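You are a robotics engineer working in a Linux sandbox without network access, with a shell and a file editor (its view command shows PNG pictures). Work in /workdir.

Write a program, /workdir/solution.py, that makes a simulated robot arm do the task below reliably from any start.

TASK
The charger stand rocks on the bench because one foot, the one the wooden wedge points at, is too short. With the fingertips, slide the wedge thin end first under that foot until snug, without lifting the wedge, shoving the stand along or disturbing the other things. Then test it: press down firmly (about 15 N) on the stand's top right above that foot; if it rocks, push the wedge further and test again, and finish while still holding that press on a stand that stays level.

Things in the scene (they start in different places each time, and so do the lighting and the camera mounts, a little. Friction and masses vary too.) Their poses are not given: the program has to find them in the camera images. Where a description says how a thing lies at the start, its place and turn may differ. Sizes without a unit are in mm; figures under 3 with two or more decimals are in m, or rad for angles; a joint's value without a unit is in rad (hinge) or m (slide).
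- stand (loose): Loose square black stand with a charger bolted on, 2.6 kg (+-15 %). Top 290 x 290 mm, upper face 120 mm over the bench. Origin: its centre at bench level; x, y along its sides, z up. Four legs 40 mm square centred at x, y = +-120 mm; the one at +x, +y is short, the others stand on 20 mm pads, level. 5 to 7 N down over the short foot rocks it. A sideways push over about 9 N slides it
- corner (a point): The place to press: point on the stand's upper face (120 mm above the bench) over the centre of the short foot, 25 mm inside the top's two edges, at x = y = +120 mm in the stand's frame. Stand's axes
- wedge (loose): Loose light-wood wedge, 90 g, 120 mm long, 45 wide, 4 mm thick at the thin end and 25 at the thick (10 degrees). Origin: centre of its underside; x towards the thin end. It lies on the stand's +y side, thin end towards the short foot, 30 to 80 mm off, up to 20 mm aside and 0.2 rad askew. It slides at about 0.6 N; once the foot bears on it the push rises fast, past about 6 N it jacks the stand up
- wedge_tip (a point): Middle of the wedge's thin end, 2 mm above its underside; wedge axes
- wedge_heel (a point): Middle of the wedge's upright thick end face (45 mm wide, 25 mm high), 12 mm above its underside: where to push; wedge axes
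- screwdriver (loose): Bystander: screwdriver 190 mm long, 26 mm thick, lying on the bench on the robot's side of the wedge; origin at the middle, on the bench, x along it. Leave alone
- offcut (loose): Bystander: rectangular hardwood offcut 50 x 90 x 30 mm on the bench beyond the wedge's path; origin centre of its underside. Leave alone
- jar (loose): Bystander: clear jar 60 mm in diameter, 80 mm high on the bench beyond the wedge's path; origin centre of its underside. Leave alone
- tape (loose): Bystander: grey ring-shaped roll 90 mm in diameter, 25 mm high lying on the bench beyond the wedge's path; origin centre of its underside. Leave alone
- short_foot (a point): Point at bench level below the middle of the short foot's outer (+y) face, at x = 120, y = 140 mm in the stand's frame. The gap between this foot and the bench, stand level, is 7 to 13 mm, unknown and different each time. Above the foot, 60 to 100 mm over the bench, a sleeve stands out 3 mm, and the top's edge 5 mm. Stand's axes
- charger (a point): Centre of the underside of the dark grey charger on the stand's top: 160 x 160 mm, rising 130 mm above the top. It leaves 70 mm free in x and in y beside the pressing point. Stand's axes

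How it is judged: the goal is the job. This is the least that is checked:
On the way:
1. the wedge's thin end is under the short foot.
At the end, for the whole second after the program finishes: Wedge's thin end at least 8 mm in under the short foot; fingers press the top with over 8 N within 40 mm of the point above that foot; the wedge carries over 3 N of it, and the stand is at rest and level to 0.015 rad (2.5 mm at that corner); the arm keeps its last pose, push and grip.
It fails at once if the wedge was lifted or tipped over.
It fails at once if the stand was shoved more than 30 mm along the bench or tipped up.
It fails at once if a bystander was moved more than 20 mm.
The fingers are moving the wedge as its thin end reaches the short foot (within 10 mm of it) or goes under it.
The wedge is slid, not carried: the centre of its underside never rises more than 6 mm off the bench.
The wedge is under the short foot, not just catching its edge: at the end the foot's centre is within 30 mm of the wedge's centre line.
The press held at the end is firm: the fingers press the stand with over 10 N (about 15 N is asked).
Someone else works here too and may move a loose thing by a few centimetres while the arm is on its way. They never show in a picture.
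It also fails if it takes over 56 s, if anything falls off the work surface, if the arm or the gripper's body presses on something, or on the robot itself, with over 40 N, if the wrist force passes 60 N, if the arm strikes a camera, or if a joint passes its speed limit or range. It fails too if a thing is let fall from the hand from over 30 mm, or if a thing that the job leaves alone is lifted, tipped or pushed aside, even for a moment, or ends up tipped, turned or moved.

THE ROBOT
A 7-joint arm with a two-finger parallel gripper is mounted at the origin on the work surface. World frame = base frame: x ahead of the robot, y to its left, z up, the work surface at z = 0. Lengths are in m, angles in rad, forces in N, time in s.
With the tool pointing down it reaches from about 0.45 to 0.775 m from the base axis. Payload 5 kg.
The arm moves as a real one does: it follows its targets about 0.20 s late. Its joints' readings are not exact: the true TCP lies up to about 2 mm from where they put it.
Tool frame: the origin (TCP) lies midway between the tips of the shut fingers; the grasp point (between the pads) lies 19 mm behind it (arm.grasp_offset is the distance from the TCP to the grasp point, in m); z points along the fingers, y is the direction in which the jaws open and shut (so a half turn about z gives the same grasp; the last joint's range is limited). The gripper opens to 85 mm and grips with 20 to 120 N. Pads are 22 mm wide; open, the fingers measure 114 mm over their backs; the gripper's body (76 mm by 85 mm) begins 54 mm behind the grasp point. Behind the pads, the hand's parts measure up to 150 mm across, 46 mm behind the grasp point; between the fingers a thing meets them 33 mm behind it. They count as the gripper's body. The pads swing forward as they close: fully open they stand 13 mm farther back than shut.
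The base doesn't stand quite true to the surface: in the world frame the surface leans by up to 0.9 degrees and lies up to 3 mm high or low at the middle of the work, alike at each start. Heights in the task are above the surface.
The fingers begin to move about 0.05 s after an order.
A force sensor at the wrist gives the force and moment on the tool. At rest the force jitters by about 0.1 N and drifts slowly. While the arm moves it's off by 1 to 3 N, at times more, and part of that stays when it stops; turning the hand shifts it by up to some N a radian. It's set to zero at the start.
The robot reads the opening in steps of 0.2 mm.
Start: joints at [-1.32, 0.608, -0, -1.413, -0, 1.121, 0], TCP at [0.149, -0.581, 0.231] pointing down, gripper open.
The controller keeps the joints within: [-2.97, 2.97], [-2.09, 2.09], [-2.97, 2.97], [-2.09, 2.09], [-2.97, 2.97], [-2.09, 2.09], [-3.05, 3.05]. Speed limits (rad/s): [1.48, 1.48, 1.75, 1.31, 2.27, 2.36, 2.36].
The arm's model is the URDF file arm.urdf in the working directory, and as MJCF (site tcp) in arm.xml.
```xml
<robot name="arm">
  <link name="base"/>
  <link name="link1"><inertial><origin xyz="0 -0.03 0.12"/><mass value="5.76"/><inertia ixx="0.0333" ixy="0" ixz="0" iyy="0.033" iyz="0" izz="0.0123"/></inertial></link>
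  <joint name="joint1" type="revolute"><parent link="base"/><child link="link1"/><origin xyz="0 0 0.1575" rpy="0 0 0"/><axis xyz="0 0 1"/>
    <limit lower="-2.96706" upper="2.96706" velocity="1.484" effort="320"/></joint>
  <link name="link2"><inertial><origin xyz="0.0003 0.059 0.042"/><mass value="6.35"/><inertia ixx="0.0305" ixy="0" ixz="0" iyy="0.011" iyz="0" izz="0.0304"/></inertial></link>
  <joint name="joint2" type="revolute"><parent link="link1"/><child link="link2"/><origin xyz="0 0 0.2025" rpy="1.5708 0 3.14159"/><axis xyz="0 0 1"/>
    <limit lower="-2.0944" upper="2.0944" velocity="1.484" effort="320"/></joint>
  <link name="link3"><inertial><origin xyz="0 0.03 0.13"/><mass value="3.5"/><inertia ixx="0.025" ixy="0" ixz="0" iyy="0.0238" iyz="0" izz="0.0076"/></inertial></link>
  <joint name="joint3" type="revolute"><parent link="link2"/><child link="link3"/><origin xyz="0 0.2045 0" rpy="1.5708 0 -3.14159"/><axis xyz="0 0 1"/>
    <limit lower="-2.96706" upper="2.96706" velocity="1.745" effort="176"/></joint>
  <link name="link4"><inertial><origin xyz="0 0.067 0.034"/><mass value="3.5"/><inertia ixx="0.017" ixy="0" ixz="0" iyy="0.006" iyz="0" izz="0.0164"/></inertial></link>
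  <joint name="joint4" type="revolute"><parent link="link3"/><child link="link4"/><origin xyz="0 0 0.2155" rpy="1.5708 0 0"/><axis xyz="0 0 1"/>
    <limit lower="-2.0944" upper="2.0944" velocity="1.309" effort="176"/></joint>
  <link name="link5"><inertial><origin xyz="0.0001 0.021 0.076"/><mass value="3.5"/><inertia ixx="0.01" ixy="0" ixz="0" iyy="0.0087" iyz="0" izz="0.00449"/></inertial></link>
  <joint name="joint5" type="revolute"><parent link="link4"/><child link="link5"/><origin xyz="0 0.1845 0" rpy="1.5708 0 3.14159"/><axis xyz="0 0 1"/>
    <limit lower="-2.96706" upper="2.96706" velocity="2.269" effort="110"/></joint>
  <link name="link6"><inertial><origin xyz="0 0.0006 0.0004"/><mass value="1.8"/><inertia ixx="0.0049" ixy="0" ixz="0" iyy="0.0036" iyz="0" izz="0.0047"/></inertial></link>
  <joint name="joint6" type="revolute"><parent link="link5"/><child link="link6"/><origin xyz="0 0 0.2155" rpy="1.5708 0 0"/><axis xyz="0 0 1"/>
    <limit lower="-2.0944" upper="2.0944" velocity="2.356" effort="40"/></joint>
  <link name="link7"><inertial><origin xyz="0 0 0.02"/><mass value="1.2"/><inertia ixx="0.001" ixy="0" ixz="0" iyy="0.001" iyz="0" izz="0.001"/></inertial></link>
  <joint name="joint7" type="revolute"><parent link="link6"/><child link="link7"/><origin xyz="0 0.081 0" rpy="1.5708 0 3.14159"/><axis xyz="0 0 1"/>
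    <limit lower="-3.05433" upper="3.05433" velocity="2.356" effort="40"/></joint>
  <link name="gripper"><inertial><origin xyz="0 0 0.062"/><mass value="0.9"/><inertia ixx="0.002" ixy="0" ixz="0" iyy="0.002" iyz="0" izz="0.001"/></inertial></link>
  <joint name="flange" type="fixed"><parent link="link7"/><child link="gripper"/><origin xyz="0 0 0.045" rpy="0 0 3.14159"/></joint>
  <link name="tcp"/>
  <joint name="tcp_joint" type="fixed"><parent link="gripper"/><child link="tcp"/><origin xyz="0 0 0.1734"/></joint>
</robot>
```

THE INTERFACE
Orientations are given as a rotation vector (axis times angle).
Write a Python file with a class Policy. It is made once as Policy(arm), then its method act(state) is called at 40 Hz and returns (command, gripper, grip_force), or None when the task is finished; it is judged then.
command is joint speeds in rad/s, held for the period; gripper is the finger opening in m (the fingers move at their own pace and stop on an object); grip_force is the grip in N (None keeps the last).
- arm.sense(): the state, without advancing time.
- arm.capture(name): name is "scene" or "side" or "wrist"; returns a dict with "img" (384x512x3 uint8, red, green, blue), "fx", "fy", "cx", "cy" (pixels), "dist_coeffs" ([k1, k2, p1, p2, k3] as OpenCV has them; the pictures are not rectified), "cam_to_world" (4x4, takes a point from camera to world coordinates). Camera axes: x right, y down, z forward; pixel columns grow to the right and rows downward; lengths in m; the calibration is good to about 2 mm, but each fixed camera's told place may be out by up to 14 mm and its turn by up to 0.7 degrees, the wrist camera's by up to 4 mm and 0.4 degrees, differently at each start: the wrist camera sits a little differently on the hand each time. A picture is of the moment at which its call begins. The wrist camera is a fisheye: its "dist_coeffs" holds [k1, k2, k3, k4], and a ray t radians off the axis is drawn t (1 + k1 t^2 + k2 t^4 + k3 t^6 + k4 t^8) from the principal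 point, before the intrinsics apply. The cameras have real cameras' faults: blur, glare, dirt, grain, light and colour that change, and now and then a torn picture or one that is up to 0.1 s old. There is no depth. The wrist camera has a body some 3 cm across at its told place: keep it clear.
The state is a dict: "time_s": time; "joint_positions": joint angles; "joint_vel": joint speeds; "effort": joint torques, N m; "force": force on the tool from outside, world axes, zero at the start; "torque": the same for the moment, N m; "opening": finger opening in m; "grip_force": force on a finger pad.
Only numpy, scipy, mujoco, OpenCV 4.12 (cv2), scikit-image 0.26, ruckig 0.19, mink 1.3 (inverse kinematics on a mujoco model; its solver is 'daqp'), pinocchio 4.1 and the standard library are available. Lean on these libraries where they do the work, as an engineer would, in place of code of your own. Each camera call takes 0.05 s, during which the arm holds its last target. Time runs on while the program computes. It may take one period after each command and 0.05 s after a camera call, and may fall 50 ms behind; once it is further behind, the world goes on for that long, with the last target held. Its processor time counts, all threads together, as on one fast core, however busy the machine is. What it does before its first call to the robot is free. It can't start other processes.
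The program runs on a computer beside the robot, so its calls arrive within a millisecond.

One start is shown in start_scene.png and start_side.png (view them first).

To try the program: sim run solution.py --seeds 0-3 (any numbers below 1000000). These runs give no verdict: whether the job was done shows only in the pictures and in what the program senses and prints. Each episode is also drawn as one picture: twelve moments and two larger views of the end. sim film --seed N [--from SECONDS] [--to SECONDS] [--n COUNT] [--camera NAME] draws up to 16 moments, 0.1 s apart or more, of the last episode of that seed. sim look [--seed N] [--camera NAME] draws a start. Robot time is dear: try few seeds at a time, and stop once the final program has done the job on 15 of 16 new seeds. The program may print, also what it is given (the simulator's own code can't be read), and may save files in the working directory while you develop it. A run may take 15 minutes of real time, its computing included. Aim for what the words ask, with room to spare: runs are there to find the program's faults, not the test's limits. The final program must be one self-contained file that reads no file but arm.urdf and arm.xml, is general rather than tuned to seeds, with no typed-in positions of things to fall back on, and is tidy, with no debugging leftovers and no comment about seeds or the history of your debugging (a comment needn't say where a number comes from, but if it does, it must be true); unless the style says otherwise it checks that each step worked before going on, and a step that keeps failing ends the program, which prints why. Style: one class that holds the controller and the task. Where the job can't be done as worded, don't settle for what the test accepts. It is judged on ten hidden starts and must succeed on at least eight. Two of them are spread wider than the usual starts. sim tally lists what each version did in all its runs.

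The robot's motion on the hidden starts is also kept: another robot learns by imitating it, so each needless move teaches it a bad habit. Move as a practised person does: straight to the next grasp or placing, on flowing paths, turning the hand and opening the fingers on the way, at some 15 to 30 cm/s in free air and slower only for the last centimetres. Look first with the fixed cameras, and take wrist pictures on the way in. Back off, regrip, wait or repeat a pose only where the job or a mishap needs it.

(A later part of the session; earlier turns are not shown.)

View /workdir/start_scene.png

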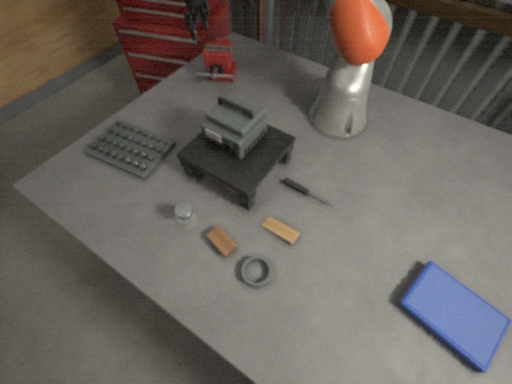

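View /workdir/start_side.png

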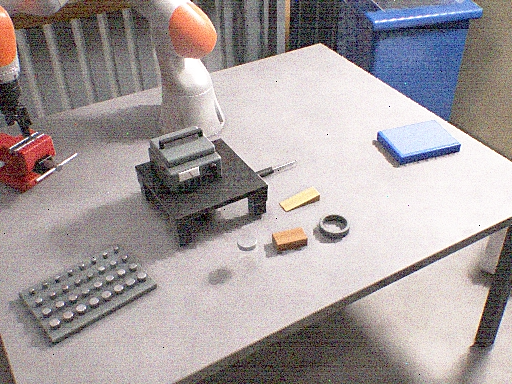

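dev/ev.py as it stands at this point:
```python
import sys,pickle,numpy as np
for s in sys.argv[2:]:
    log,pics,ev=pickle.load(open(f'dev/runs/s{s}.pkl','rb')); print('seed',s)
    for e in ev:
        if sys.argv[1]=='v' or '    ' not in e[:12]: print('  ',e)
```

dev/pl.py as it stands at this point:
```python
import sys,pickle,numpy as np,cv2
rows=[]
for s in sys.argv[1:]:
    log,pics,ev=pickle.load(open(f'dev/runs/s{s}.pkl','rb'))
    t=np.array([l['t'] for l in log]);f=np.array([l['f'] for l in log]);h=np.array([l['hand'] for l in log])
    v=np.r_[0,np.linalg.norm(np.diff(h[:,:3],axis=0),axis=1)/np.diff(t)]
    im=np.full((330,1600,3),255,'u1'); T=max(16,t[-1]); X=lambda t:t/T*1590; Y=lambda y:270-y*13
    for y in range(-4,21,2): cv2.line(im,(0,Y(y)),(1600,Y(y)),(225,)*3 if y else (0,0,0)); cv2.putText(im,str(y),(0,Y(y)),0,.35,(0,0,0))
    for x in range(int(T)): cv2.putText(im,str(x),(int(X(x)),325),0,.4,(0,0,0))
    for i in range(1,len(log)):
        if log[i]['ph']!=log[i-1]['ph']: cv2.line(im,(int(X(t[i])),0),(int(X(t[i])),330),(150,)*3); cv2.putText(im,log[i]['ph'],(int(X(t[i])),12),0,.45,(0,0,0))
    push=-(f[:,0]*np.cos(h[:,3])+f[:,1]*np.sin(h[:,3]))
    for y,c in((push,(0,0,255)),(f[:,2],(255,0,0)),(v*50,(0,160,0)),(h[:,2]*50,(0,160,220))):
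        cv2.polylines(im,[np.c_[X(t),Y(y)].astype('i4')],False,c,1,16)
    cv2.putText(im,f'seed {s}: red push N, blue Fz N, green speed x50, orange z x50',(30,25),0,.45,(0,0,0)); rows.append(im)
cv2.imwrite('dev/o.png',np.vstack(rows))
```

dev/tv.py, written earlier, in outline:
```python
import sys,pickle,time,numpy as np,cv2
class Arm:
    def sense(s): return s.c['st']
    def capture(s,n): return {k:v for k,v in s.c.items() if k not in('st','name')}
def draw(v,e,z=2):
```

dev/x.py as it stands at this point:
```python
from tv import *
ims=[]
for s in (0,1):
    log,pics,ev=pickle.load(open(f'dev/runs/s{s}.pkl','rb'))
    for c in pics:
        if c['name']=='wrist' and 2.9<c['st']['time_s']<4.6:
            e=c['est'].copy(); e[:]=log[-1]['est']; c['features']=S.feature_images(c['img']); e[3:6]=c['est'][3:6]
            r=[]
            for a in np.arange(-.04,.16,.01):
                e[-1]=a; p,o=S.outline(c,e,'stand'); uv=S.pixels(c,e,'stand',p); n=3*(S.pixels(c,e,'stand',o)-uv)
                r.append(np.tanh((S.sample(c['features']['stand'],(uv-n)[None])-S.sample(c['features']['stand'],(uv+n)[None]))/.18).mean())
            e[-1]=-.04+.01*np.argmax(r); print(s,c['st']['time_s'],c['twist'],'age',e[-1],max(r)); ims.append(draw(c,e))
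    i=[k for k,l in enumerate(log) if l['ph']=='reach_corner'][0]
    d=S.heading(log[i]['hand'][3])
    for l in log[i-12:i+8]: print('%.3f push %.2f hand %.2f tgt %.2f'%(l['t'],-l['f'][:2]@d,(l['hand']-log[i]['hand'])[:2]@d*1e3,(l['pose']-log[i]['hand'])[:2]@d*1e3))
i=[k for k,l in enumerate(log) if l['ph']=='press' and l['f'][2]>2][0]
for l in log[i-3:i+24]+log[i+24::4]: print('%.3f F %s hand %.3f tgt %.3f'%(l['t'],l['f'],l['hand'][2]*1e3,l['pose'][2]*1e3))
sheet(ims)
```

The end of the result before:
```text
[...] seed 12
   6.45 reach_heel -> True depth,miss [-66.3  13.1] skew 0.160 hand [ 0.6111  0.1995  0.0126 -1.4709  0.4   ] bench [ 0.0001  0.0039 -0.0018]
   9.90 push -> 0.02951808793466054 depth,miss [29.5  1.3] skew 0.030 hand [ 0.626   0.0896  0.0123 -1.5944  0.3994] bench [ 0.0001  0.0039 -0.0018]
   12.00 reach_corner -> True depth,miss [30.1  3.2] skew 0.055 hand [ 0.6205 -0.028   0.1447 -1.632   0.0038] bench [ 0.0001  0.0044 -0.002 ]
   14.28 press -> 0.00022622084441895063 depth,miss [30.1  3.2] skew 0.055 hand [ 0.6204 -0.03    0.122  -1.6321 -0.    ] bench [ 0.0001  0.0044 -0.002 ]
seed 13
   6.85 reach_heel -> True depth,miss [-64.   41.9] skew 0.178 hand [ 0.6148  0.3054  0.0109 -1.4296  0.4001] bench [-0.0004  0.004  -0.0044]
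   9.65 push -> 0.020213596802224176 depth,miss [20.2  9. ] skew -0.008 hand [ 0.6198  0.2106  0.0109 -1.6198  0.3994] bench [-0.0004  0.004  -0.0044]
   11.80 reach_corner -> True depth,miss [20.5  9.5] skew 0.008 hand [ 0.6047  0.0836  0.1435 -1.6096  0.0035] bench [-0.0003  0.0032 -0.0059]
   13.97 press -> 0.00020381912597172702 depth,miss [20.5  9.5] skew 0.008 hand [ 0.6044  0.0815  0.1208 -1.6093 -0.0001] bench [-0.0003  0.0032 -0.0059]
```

```bash
cd /workdir; python dev/ev.py v 8 10 | grep -A9 'push ->'; python dev/pl.py 6 8 10 11; cp dev/o.png dev/o2.png; cat > dev/x.py <<'E'
from tv import *
ims=[]
for s in (8,10,11,6):
    log,pics,ev=pickle.load(open(f'dev/runs/s{s}.pkl','rb'))
    for c in [c for c in pics if c['ph']=='push'][-1:]+[c for c in pics if c['ph']=='reach_corner']:
        e=c['est'] if c['ph']=='push' else log[-1]['est']
        im=draw(c,e,4 if c['name']!='wrist' else 2)
        if c['name']!='wrist':
            u=S.pixels(c,e,'wedge',np.zeros((1,3)))[0]; a=cv2.resize(cv2.getRectSubPix(c['img'],(128,96),tuple(map(float,u))),None,fx=4,fy=4,interpolation=2)
            a=np.clip(a*max(1,130/np.median(a)),0,255).astype('u1')
            for q in S.pixels(c,e,'wedge',S.outline(c,e,'wedge')[0]): cv2.circle(a,tuple(((q-u+[64,48])*4).astype(int).tolist()),1,(0,0,255),-1)
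            im=a
        ims.append(im)
sheet(ims)
E
python dev/x.py
```

View /workdir/dev/o.png

View /workdir/dev/o2.png

```text
   10.88 push -> 0.046430949751365934 depth,miss [46.4  4.6] skew -0.039 hand [ 0.5499  0.161   0.0108 -1.4673  0.3994] bench [-0.0009  0.0004 -0.0049]
   10.98     scene stand z 0.011 0.72 0.68 [ 0.4609 -0.0749  0.1353] d [1.1 0.4 8.4]
   10.98     scene wedge z 0.011 0.88 0.87 [ 0.5502  0.1375 -1.4311] d [-6.  45.7 51.5]
   10.98 MOVED wedge
   11.33     side stand z 0.026 0.62 0.56 [ 0.4608 -0.0739  0.1337] d [-0.6  0.5  4.8]
   11.33     side wedge z 0.026 0.82 0.71 [ 0.5574  0.0912 -1.3701] d [  6.9 -46.9  60.5]
   11.33 MOVED wedge
   11.98     scene stand z 0.123 0.83 0.68 [ 0.4611 -0.0748  0.1352] d [-0.2 -0.5  5.8]
   11.98     scene wedge z 0.123 0.83 0.64 [ 0.5573  0.0949 -1.4   ] d [ -0.    3.6 -30.3]
   12.91 reach_corner -> True depth,miss [46.5  1.3] skew 0.060 hand [ 0.5646  0.0622  0.1424 -1.4414  0.0038] bench [-0.0012  0.0033 -0.0041]
--
   10.36 push -> 0.037426857812176376 depth,miss [37.4  3.7] skew -0.002 hand [ 0.5722  0.0642  0.01   -1.6357  0.3994] bench [-0.0019  0.0038 -0.007 ]
   10.46     scene stand z 0.010 0.61 0.55 [ 0.4402 -0.1591 -0.0651] d [0.4 0.7 0.5]
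   10.46     scene wedge z 0.010 0.98 0.91 [ 0.5669  0.0269 -1.5724] d [ 0.4 32.  66.4]
   10.46 MOVED wedge
   10.81     side stand z 0.025 0.68 0.61 [ 0.4404 -0.1581 -0.0562] d [-0.6  0.2  6.3]
   10.81     side wedge z 0.025 0.90 0.72 [ 0.5717 -0.0046 -1.5763] d [  4.6 -32.5  -6.1]
   10.81 MOVED wedge
   11.46     scene stand z 0.122 0.72 0.65 [ 0.4407 -0.1581 -0.063 ] d [-0.4  0.  -1.3]
   11.46     scene wedge z 0.122 0.93 0.74 [ 0.5665  0.0003 -1.5762] d [-5.1  4.9  0.1]
   12.41 reach_corner -> True depth,miss [35.   0.1] skew 0.061 hand [ 0.5683 -0.0438  0.1431 -1.6329  0.0042] bench [-0.0017  0.0054 -0.0051]
```

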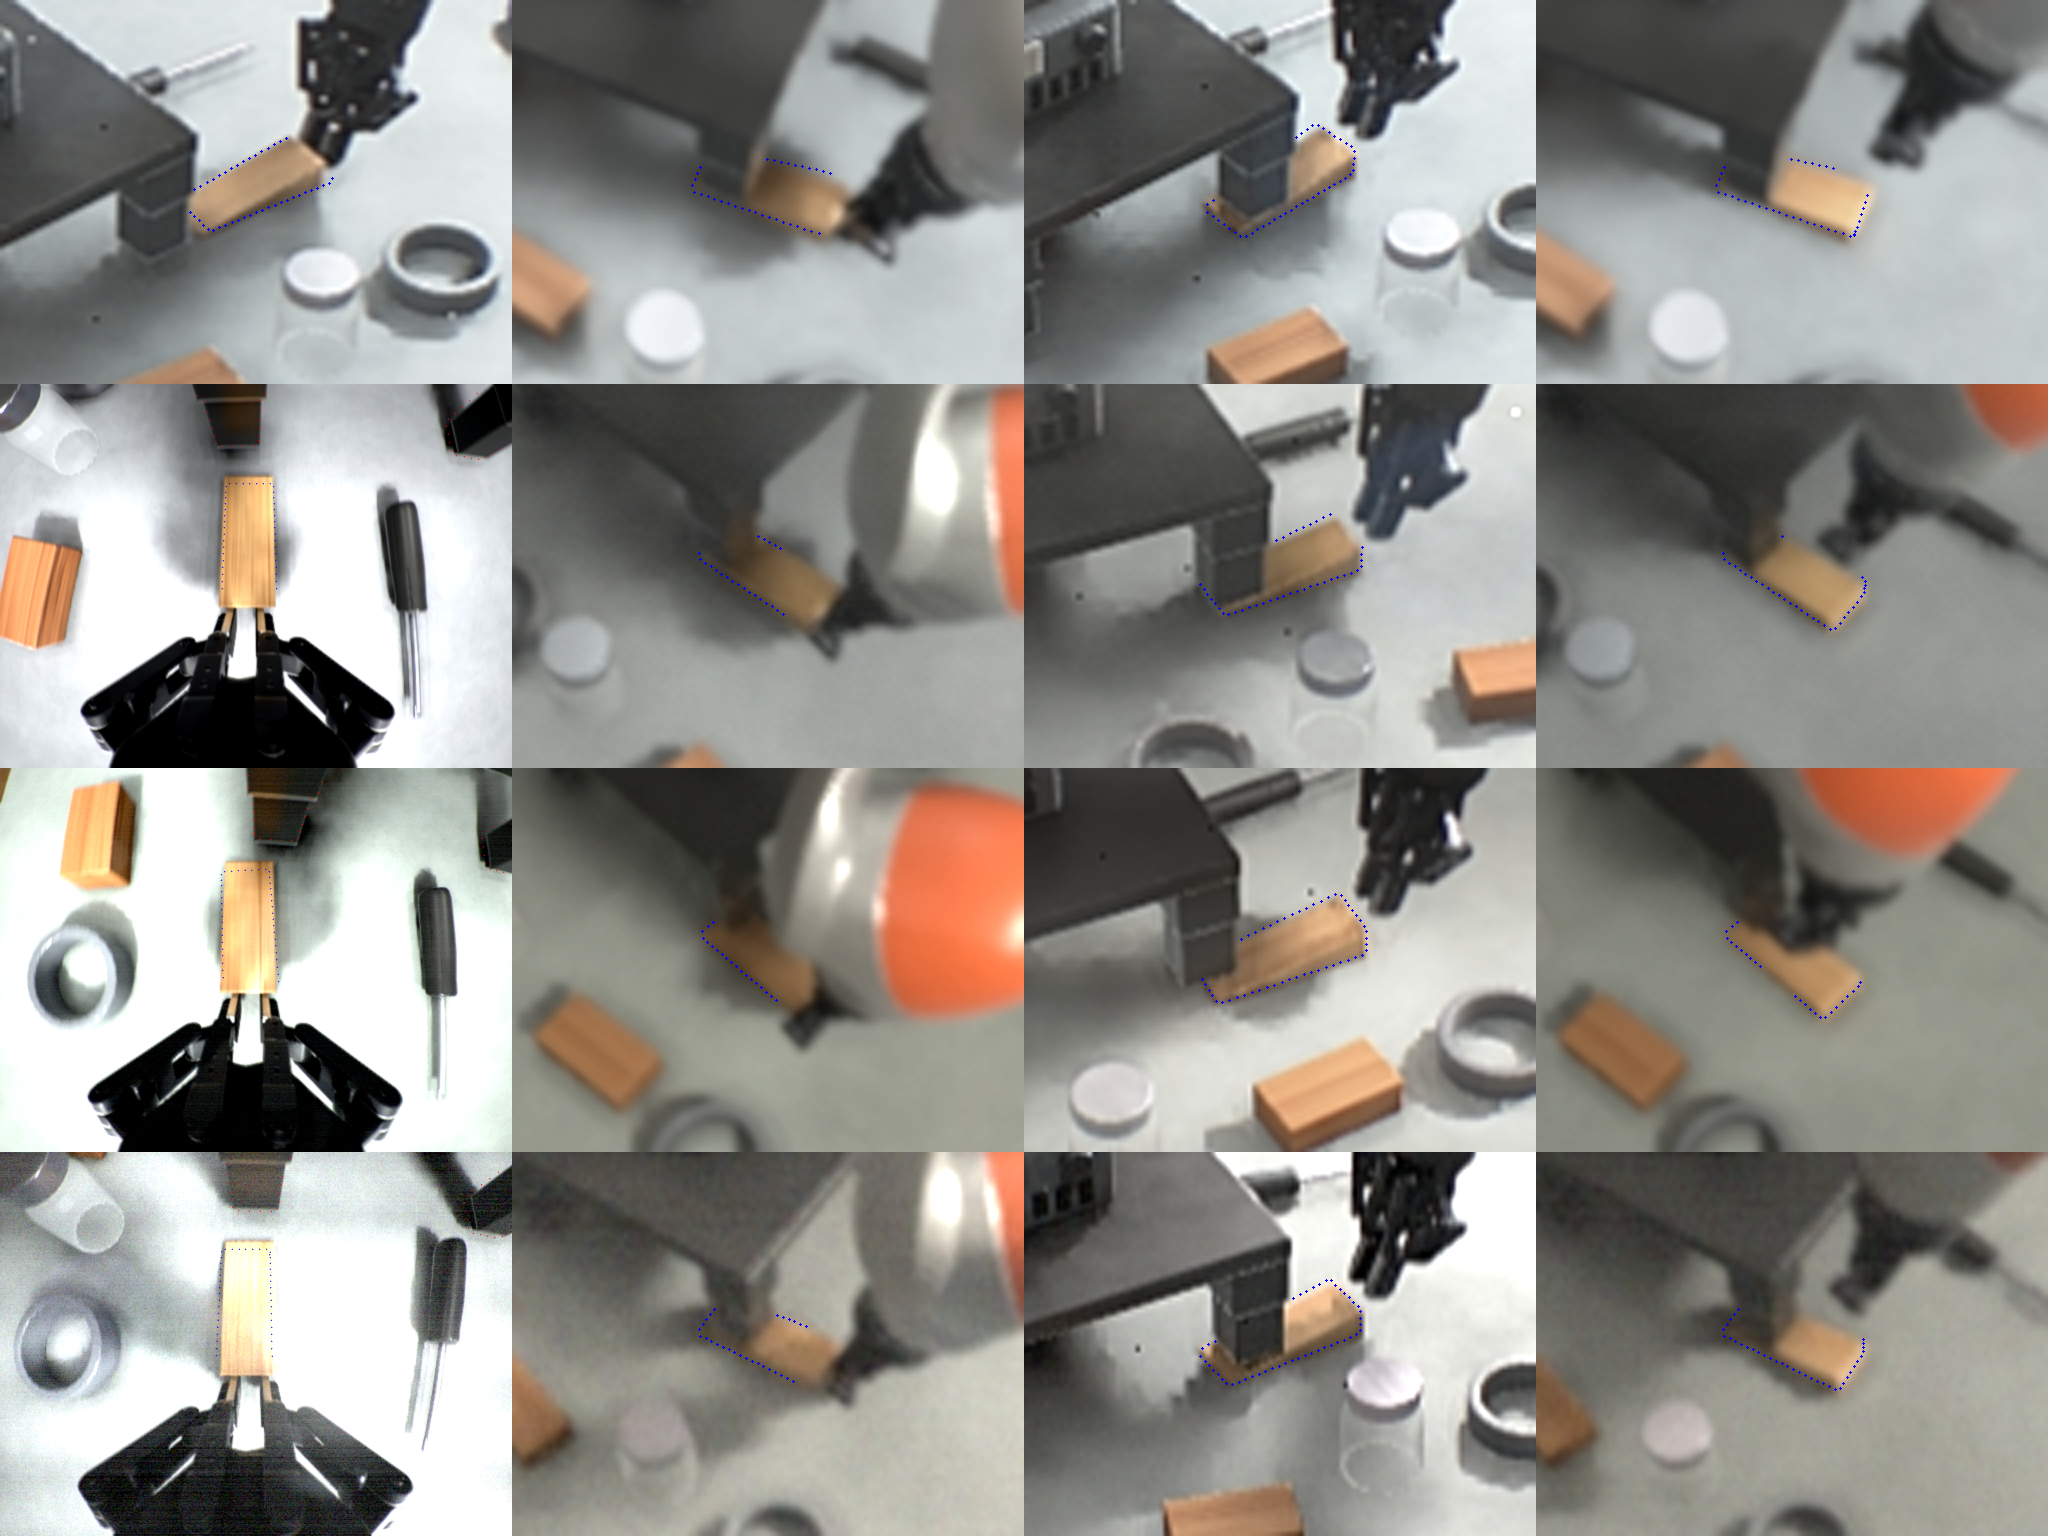

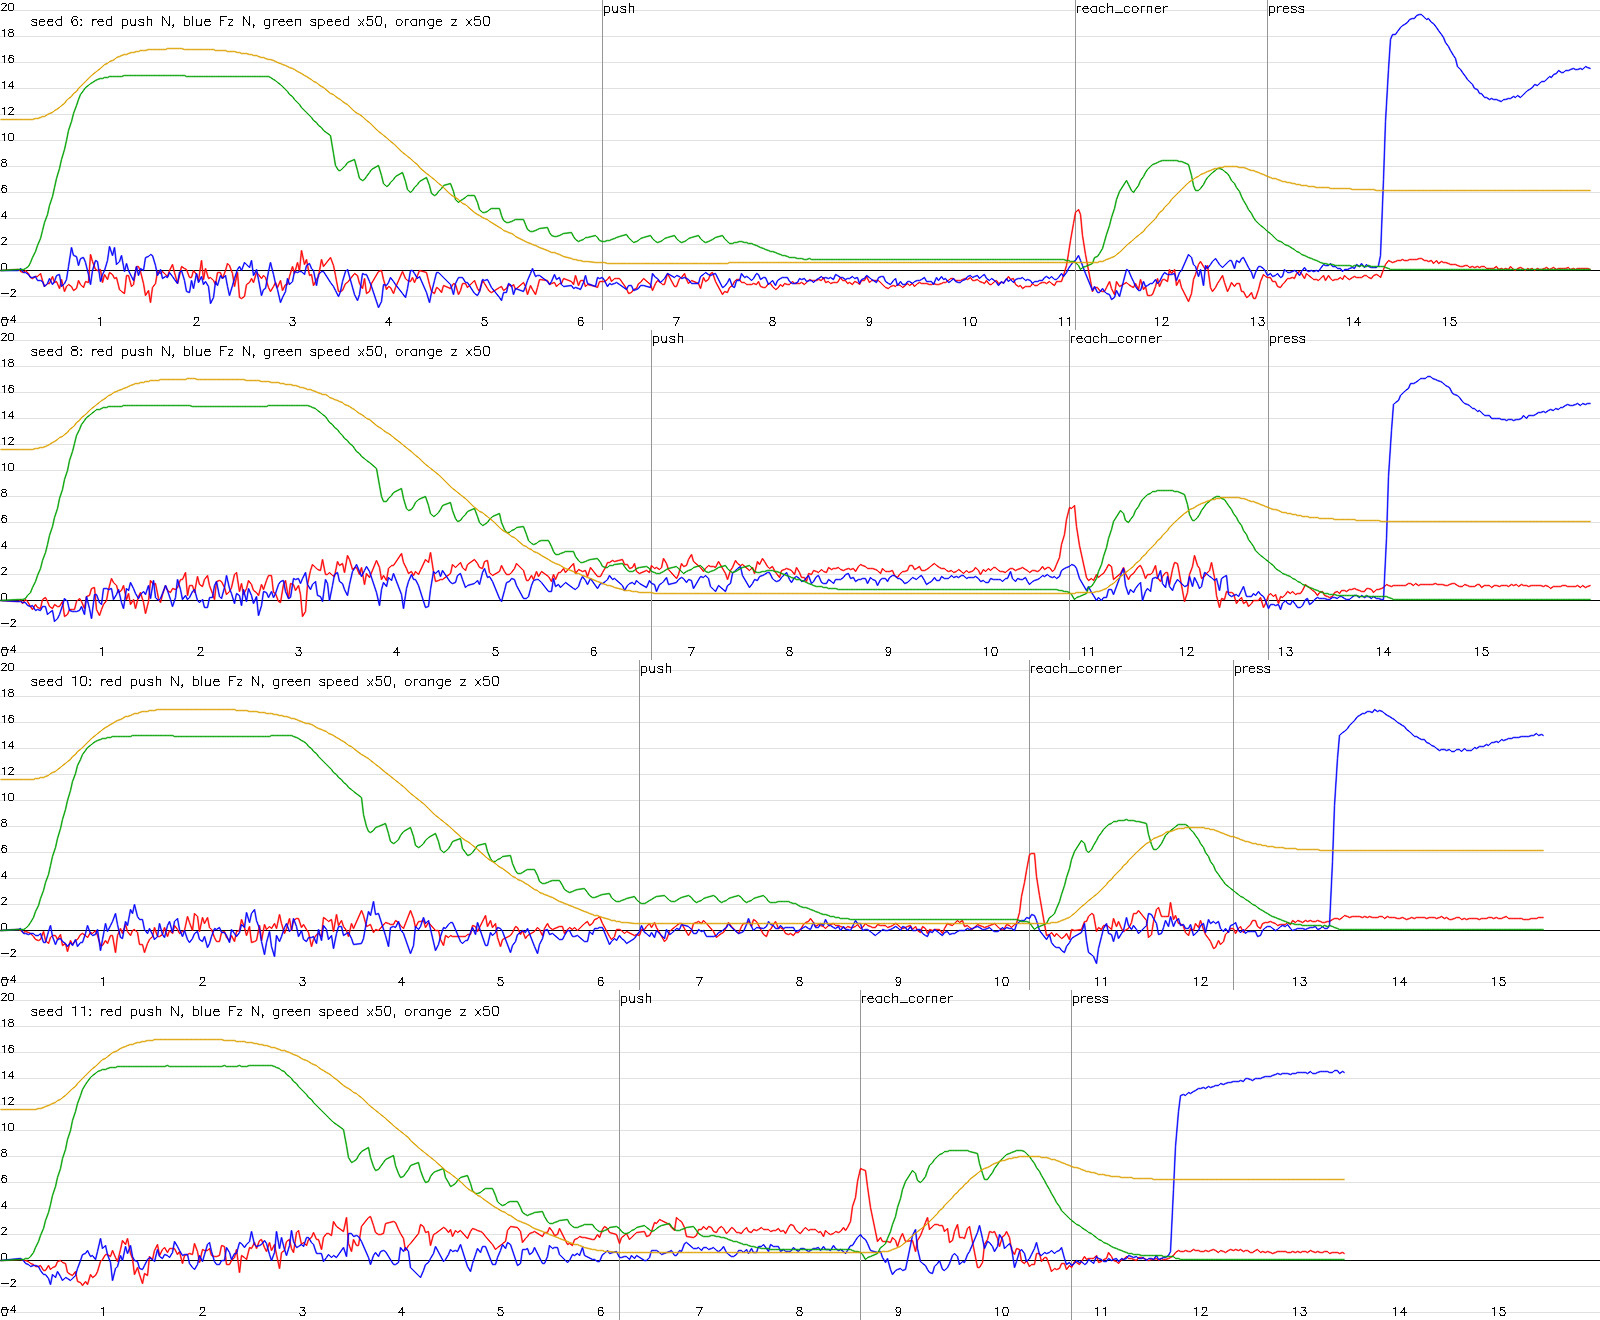

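```bash
cd /workdir; cat > dev/x.py <<'E'
from tv import *
ims=[]
for s in range(0,14):
    log,pics,ev=pickle.load(open(f'dev/runs/s{s}.pkl','rb'))
    p=[c['img'].mean(2) for c in pics if c['name']=='side']
    a,b=[np.clip(x*140/np.median(x),0,255) for x in (p[0],p[-1])]
    ims.append(np.dstack([a,b,b]).astype('u1'))
sheet(ims)
E
python dev/x.py
cat > dev/st.py <<'E'
import sys;sys.path.insert(0,'.')
import numpy as np, solution as S
from scipy.optimize import lsq_linear
def steer(w,foot,aim,floor,off,tol):
    along, aside = S.to_local(foot, S.to_world(w, (-.014, 0))); skew=w[2]
    travel=max(-along-(.074-aim),floor); span=max(-along+.01,travel)
    slip=np.array([1.,0]); cur=np.array([-.046,1])/.045**2
    E=np.array([travel*(slip+cur*(span-travel/2)),travel*cur,slip]); e=np.array([aside+skew*span,skew,0]); t=np.array(tol); m=np.array([.2,off])
    b=lsq_linear(E/t[:,None],-e/t,(-m,m),method='bvls').x; return slip@b,cur@b
for par in [(.012,.04,.011,(.005,.1,.5),.012),(.018,.02,.012,(.005,.1,.5),.03),(.018,.025,.012,(.004,.12,.5),.035)]:
  print(par)
  for off,asd,sk in [(.03,.02,.2),(.03,.02,-.2),(.03,.02,0),(.08,.02,.2),(.05,.01,.1),(.03,.035,.2),(.03,.035,0),(.06,.05,0),(.06,.05,.2)]:
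    w=np.array([-off-.06,asd,sk]); f=np.zeros(3); out=[]; marks=[.017,.034,.05]
    while marks:
        d=S.to_world(w,(.06,0))[0]
        if d>marks[0]: marks.pop(0); out.append('%5.1f/%5.2f'%(1e3*S.to_local(w,np.array([.02,0]))[1],w[2]))
        b,k=steer(w,f,*par[:4]) if d<par[4] else (0,0)
        w=np.r_[S.to_world(w,.001*np.array([1,b+k*.014])),w[2]+k*.001]
    print('  ',off,asd,sk,out)
E
python dev/st.py
```

View /workdir/dev/o.png

```text
(0.012, 0.04, 0.011, (0.005, 0.1, 0.5), 0.012)
   0.03 0.02 0.2 ['-18.3/-0.01', '-18.3/-0.01', '-18.3/-0.01']
   0.03 0.02 -0.2 [' -1.0/-0.09', ' -1.0/-0.09', ' -1.0/-0.09']
   0.03 0.02 0 [' -7.8/-0.04', ' -7.8/-0.04', ' -7.8/-0.04']
   0.08 0.02 0.2 [' -8.7/-0.03', ' -8.7/-0.03', ' -8.7/-0.03']
   0.05 0.01 0.1 [' -4.8/ 0.02', ' -4.8/ 0.02', ' -4.8/ 0.02']
   0.03 0.035 0.2 ['-29.5/-0.06', '-29.5/-0.06', '-29.5/-0.06']
   0.03 0.035 0 ['-17.1/-0.11', '-17.1/-0.11', '-17.1/-0.11']
   0.06 0.05 0 ['-15.2/-0.19', '-15.2/-0.19', '-15.2/-0.19']
   0.06 0.05 0.2 ['-25.0/-0.20', '-25.0/-0.20', '-25.0/-0.20']
(0.018, 0.02, 0.012, (0.005, 0.1, 0.5), 0.03)
   0.03 0.02 0.2 ['-12.8/-0.07', ' -9.1/-0.09', ' -9.1/-0.09']
   0.03 0.02 -0.2 [' -1.2/-0.07', ' -1.1/-0.04', ' -1.1/-0.04']
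   0.03 0.02 0 [' -4.7/-0.06', ' -3.1/-0.04', ' -3.1/-0.04']
   0.08 0.02 0.2 [' -5.5/-0.05', ' -3.4/-0.04', ' -3.4/-0.04']
   0.05 0.01 0.1 [' -2.4/-0.00', ' -1.4/-0.00', ' -1.4/-0.00']
   0.03 0.035 0.2 ['-21.8/-0.16', '-17.6/-0.18', '-17.6/-0.18']
   0.03 0.035 0 ['-12.6/-0.15', ' -9.5/-0.16', ' -9.5/-0.16']
   0.06 0.05 0 ['-11.8/-0.21', ' -9.8/-0.20', ' -9.8/-0.20']
   0.06 0.05 0.2 ['-20.0/-0.25', '-16.0/-0.27', '-16.0/-0.27']
(0.018, 0.025, 0.012, (0.004, 0.12, 0.5), 0.035)
   0.03 0.02 0.2 ['-10.4/-0.11', ' -5.9/-0.12', ' -5.8/-0.12']
   0.03 0.02 -0.2 [' -0.5/-0.08', ' -0.6/-0.04', ' -0.6/-0.04']
   0.03 0.02 0 [' -4.1/-0.07', ' -2.4/-0.04', ' -2.3/-0.04']
   0.08 0.02 0.2 [' -4.6/-0.05', ' -2.6/-0.04', ' -2.5/-0.04']
   0.05 0.01 0.1 [' -2.7/-0.00', ' -1.4/-0.00', ' -1.3/-0.00']
   0.03 0.035 0.2 ['-19.0/-0.21', '-13.6/-0.23', '-13.3/-0.23']
   0.03 0.035 0 [' -8.7/-0.20', ' -5.6/-0.20', ' -5.5/-0.19']
   0.06 0.05 0 [' -6.5/-0.27', ' -4.9/-0.24', ' -4.8/-0.23']
   0.06 0.05 0.2 ['-10.5/-0.35', ' -7.3/-0.34', ' -7.2/-0.33']
```

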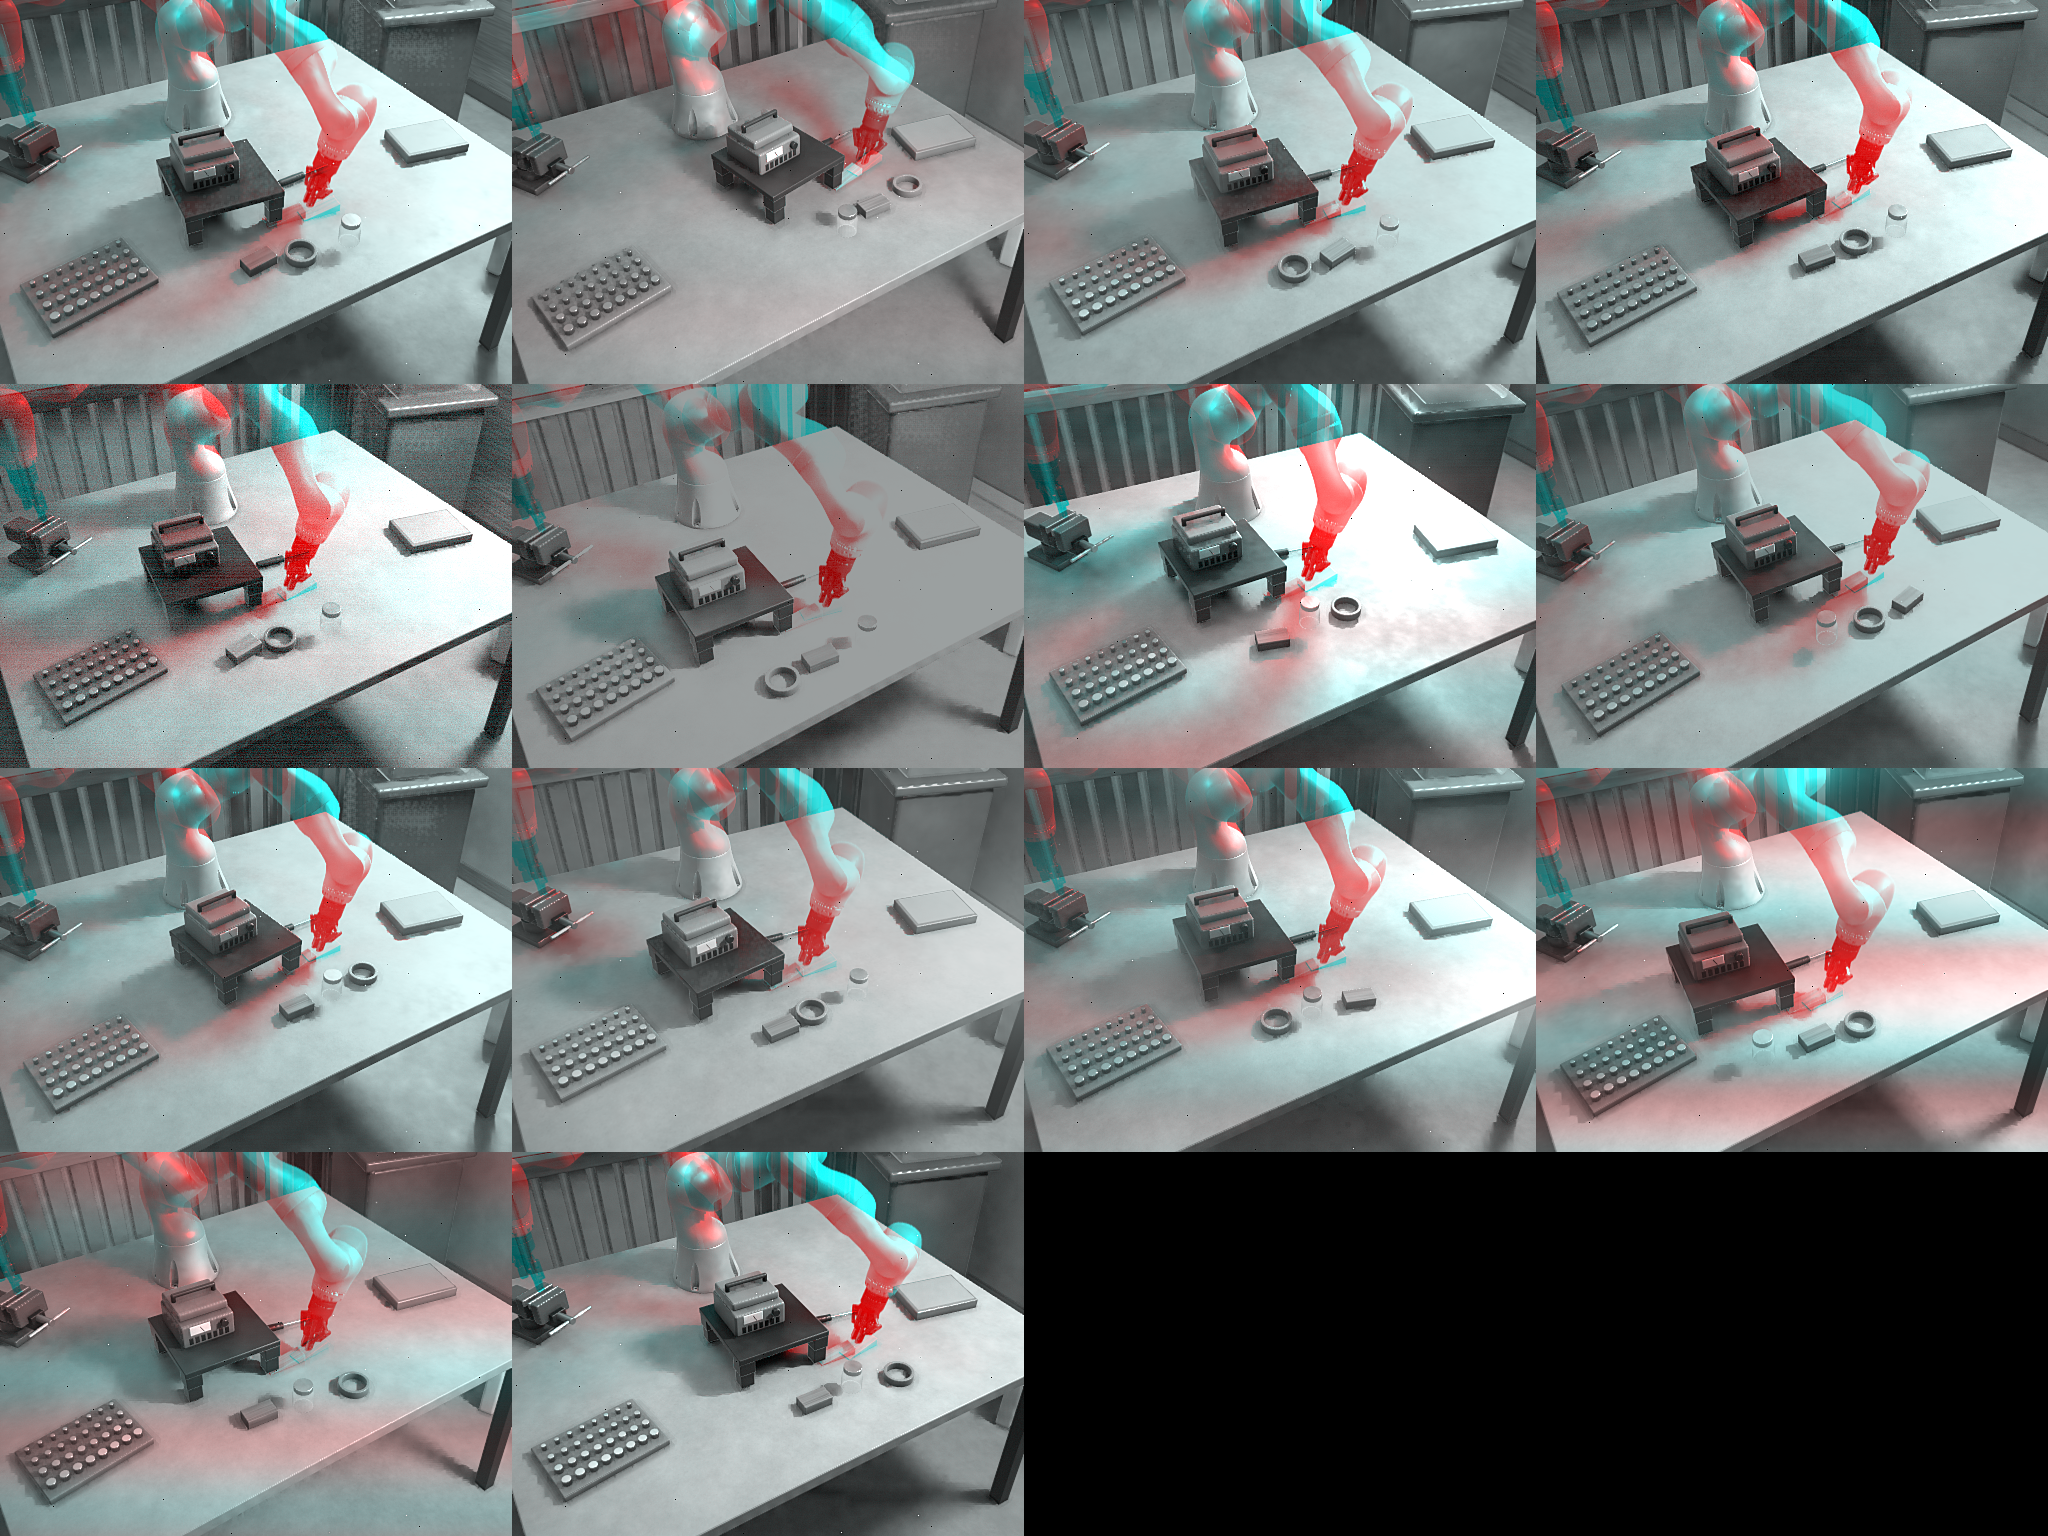

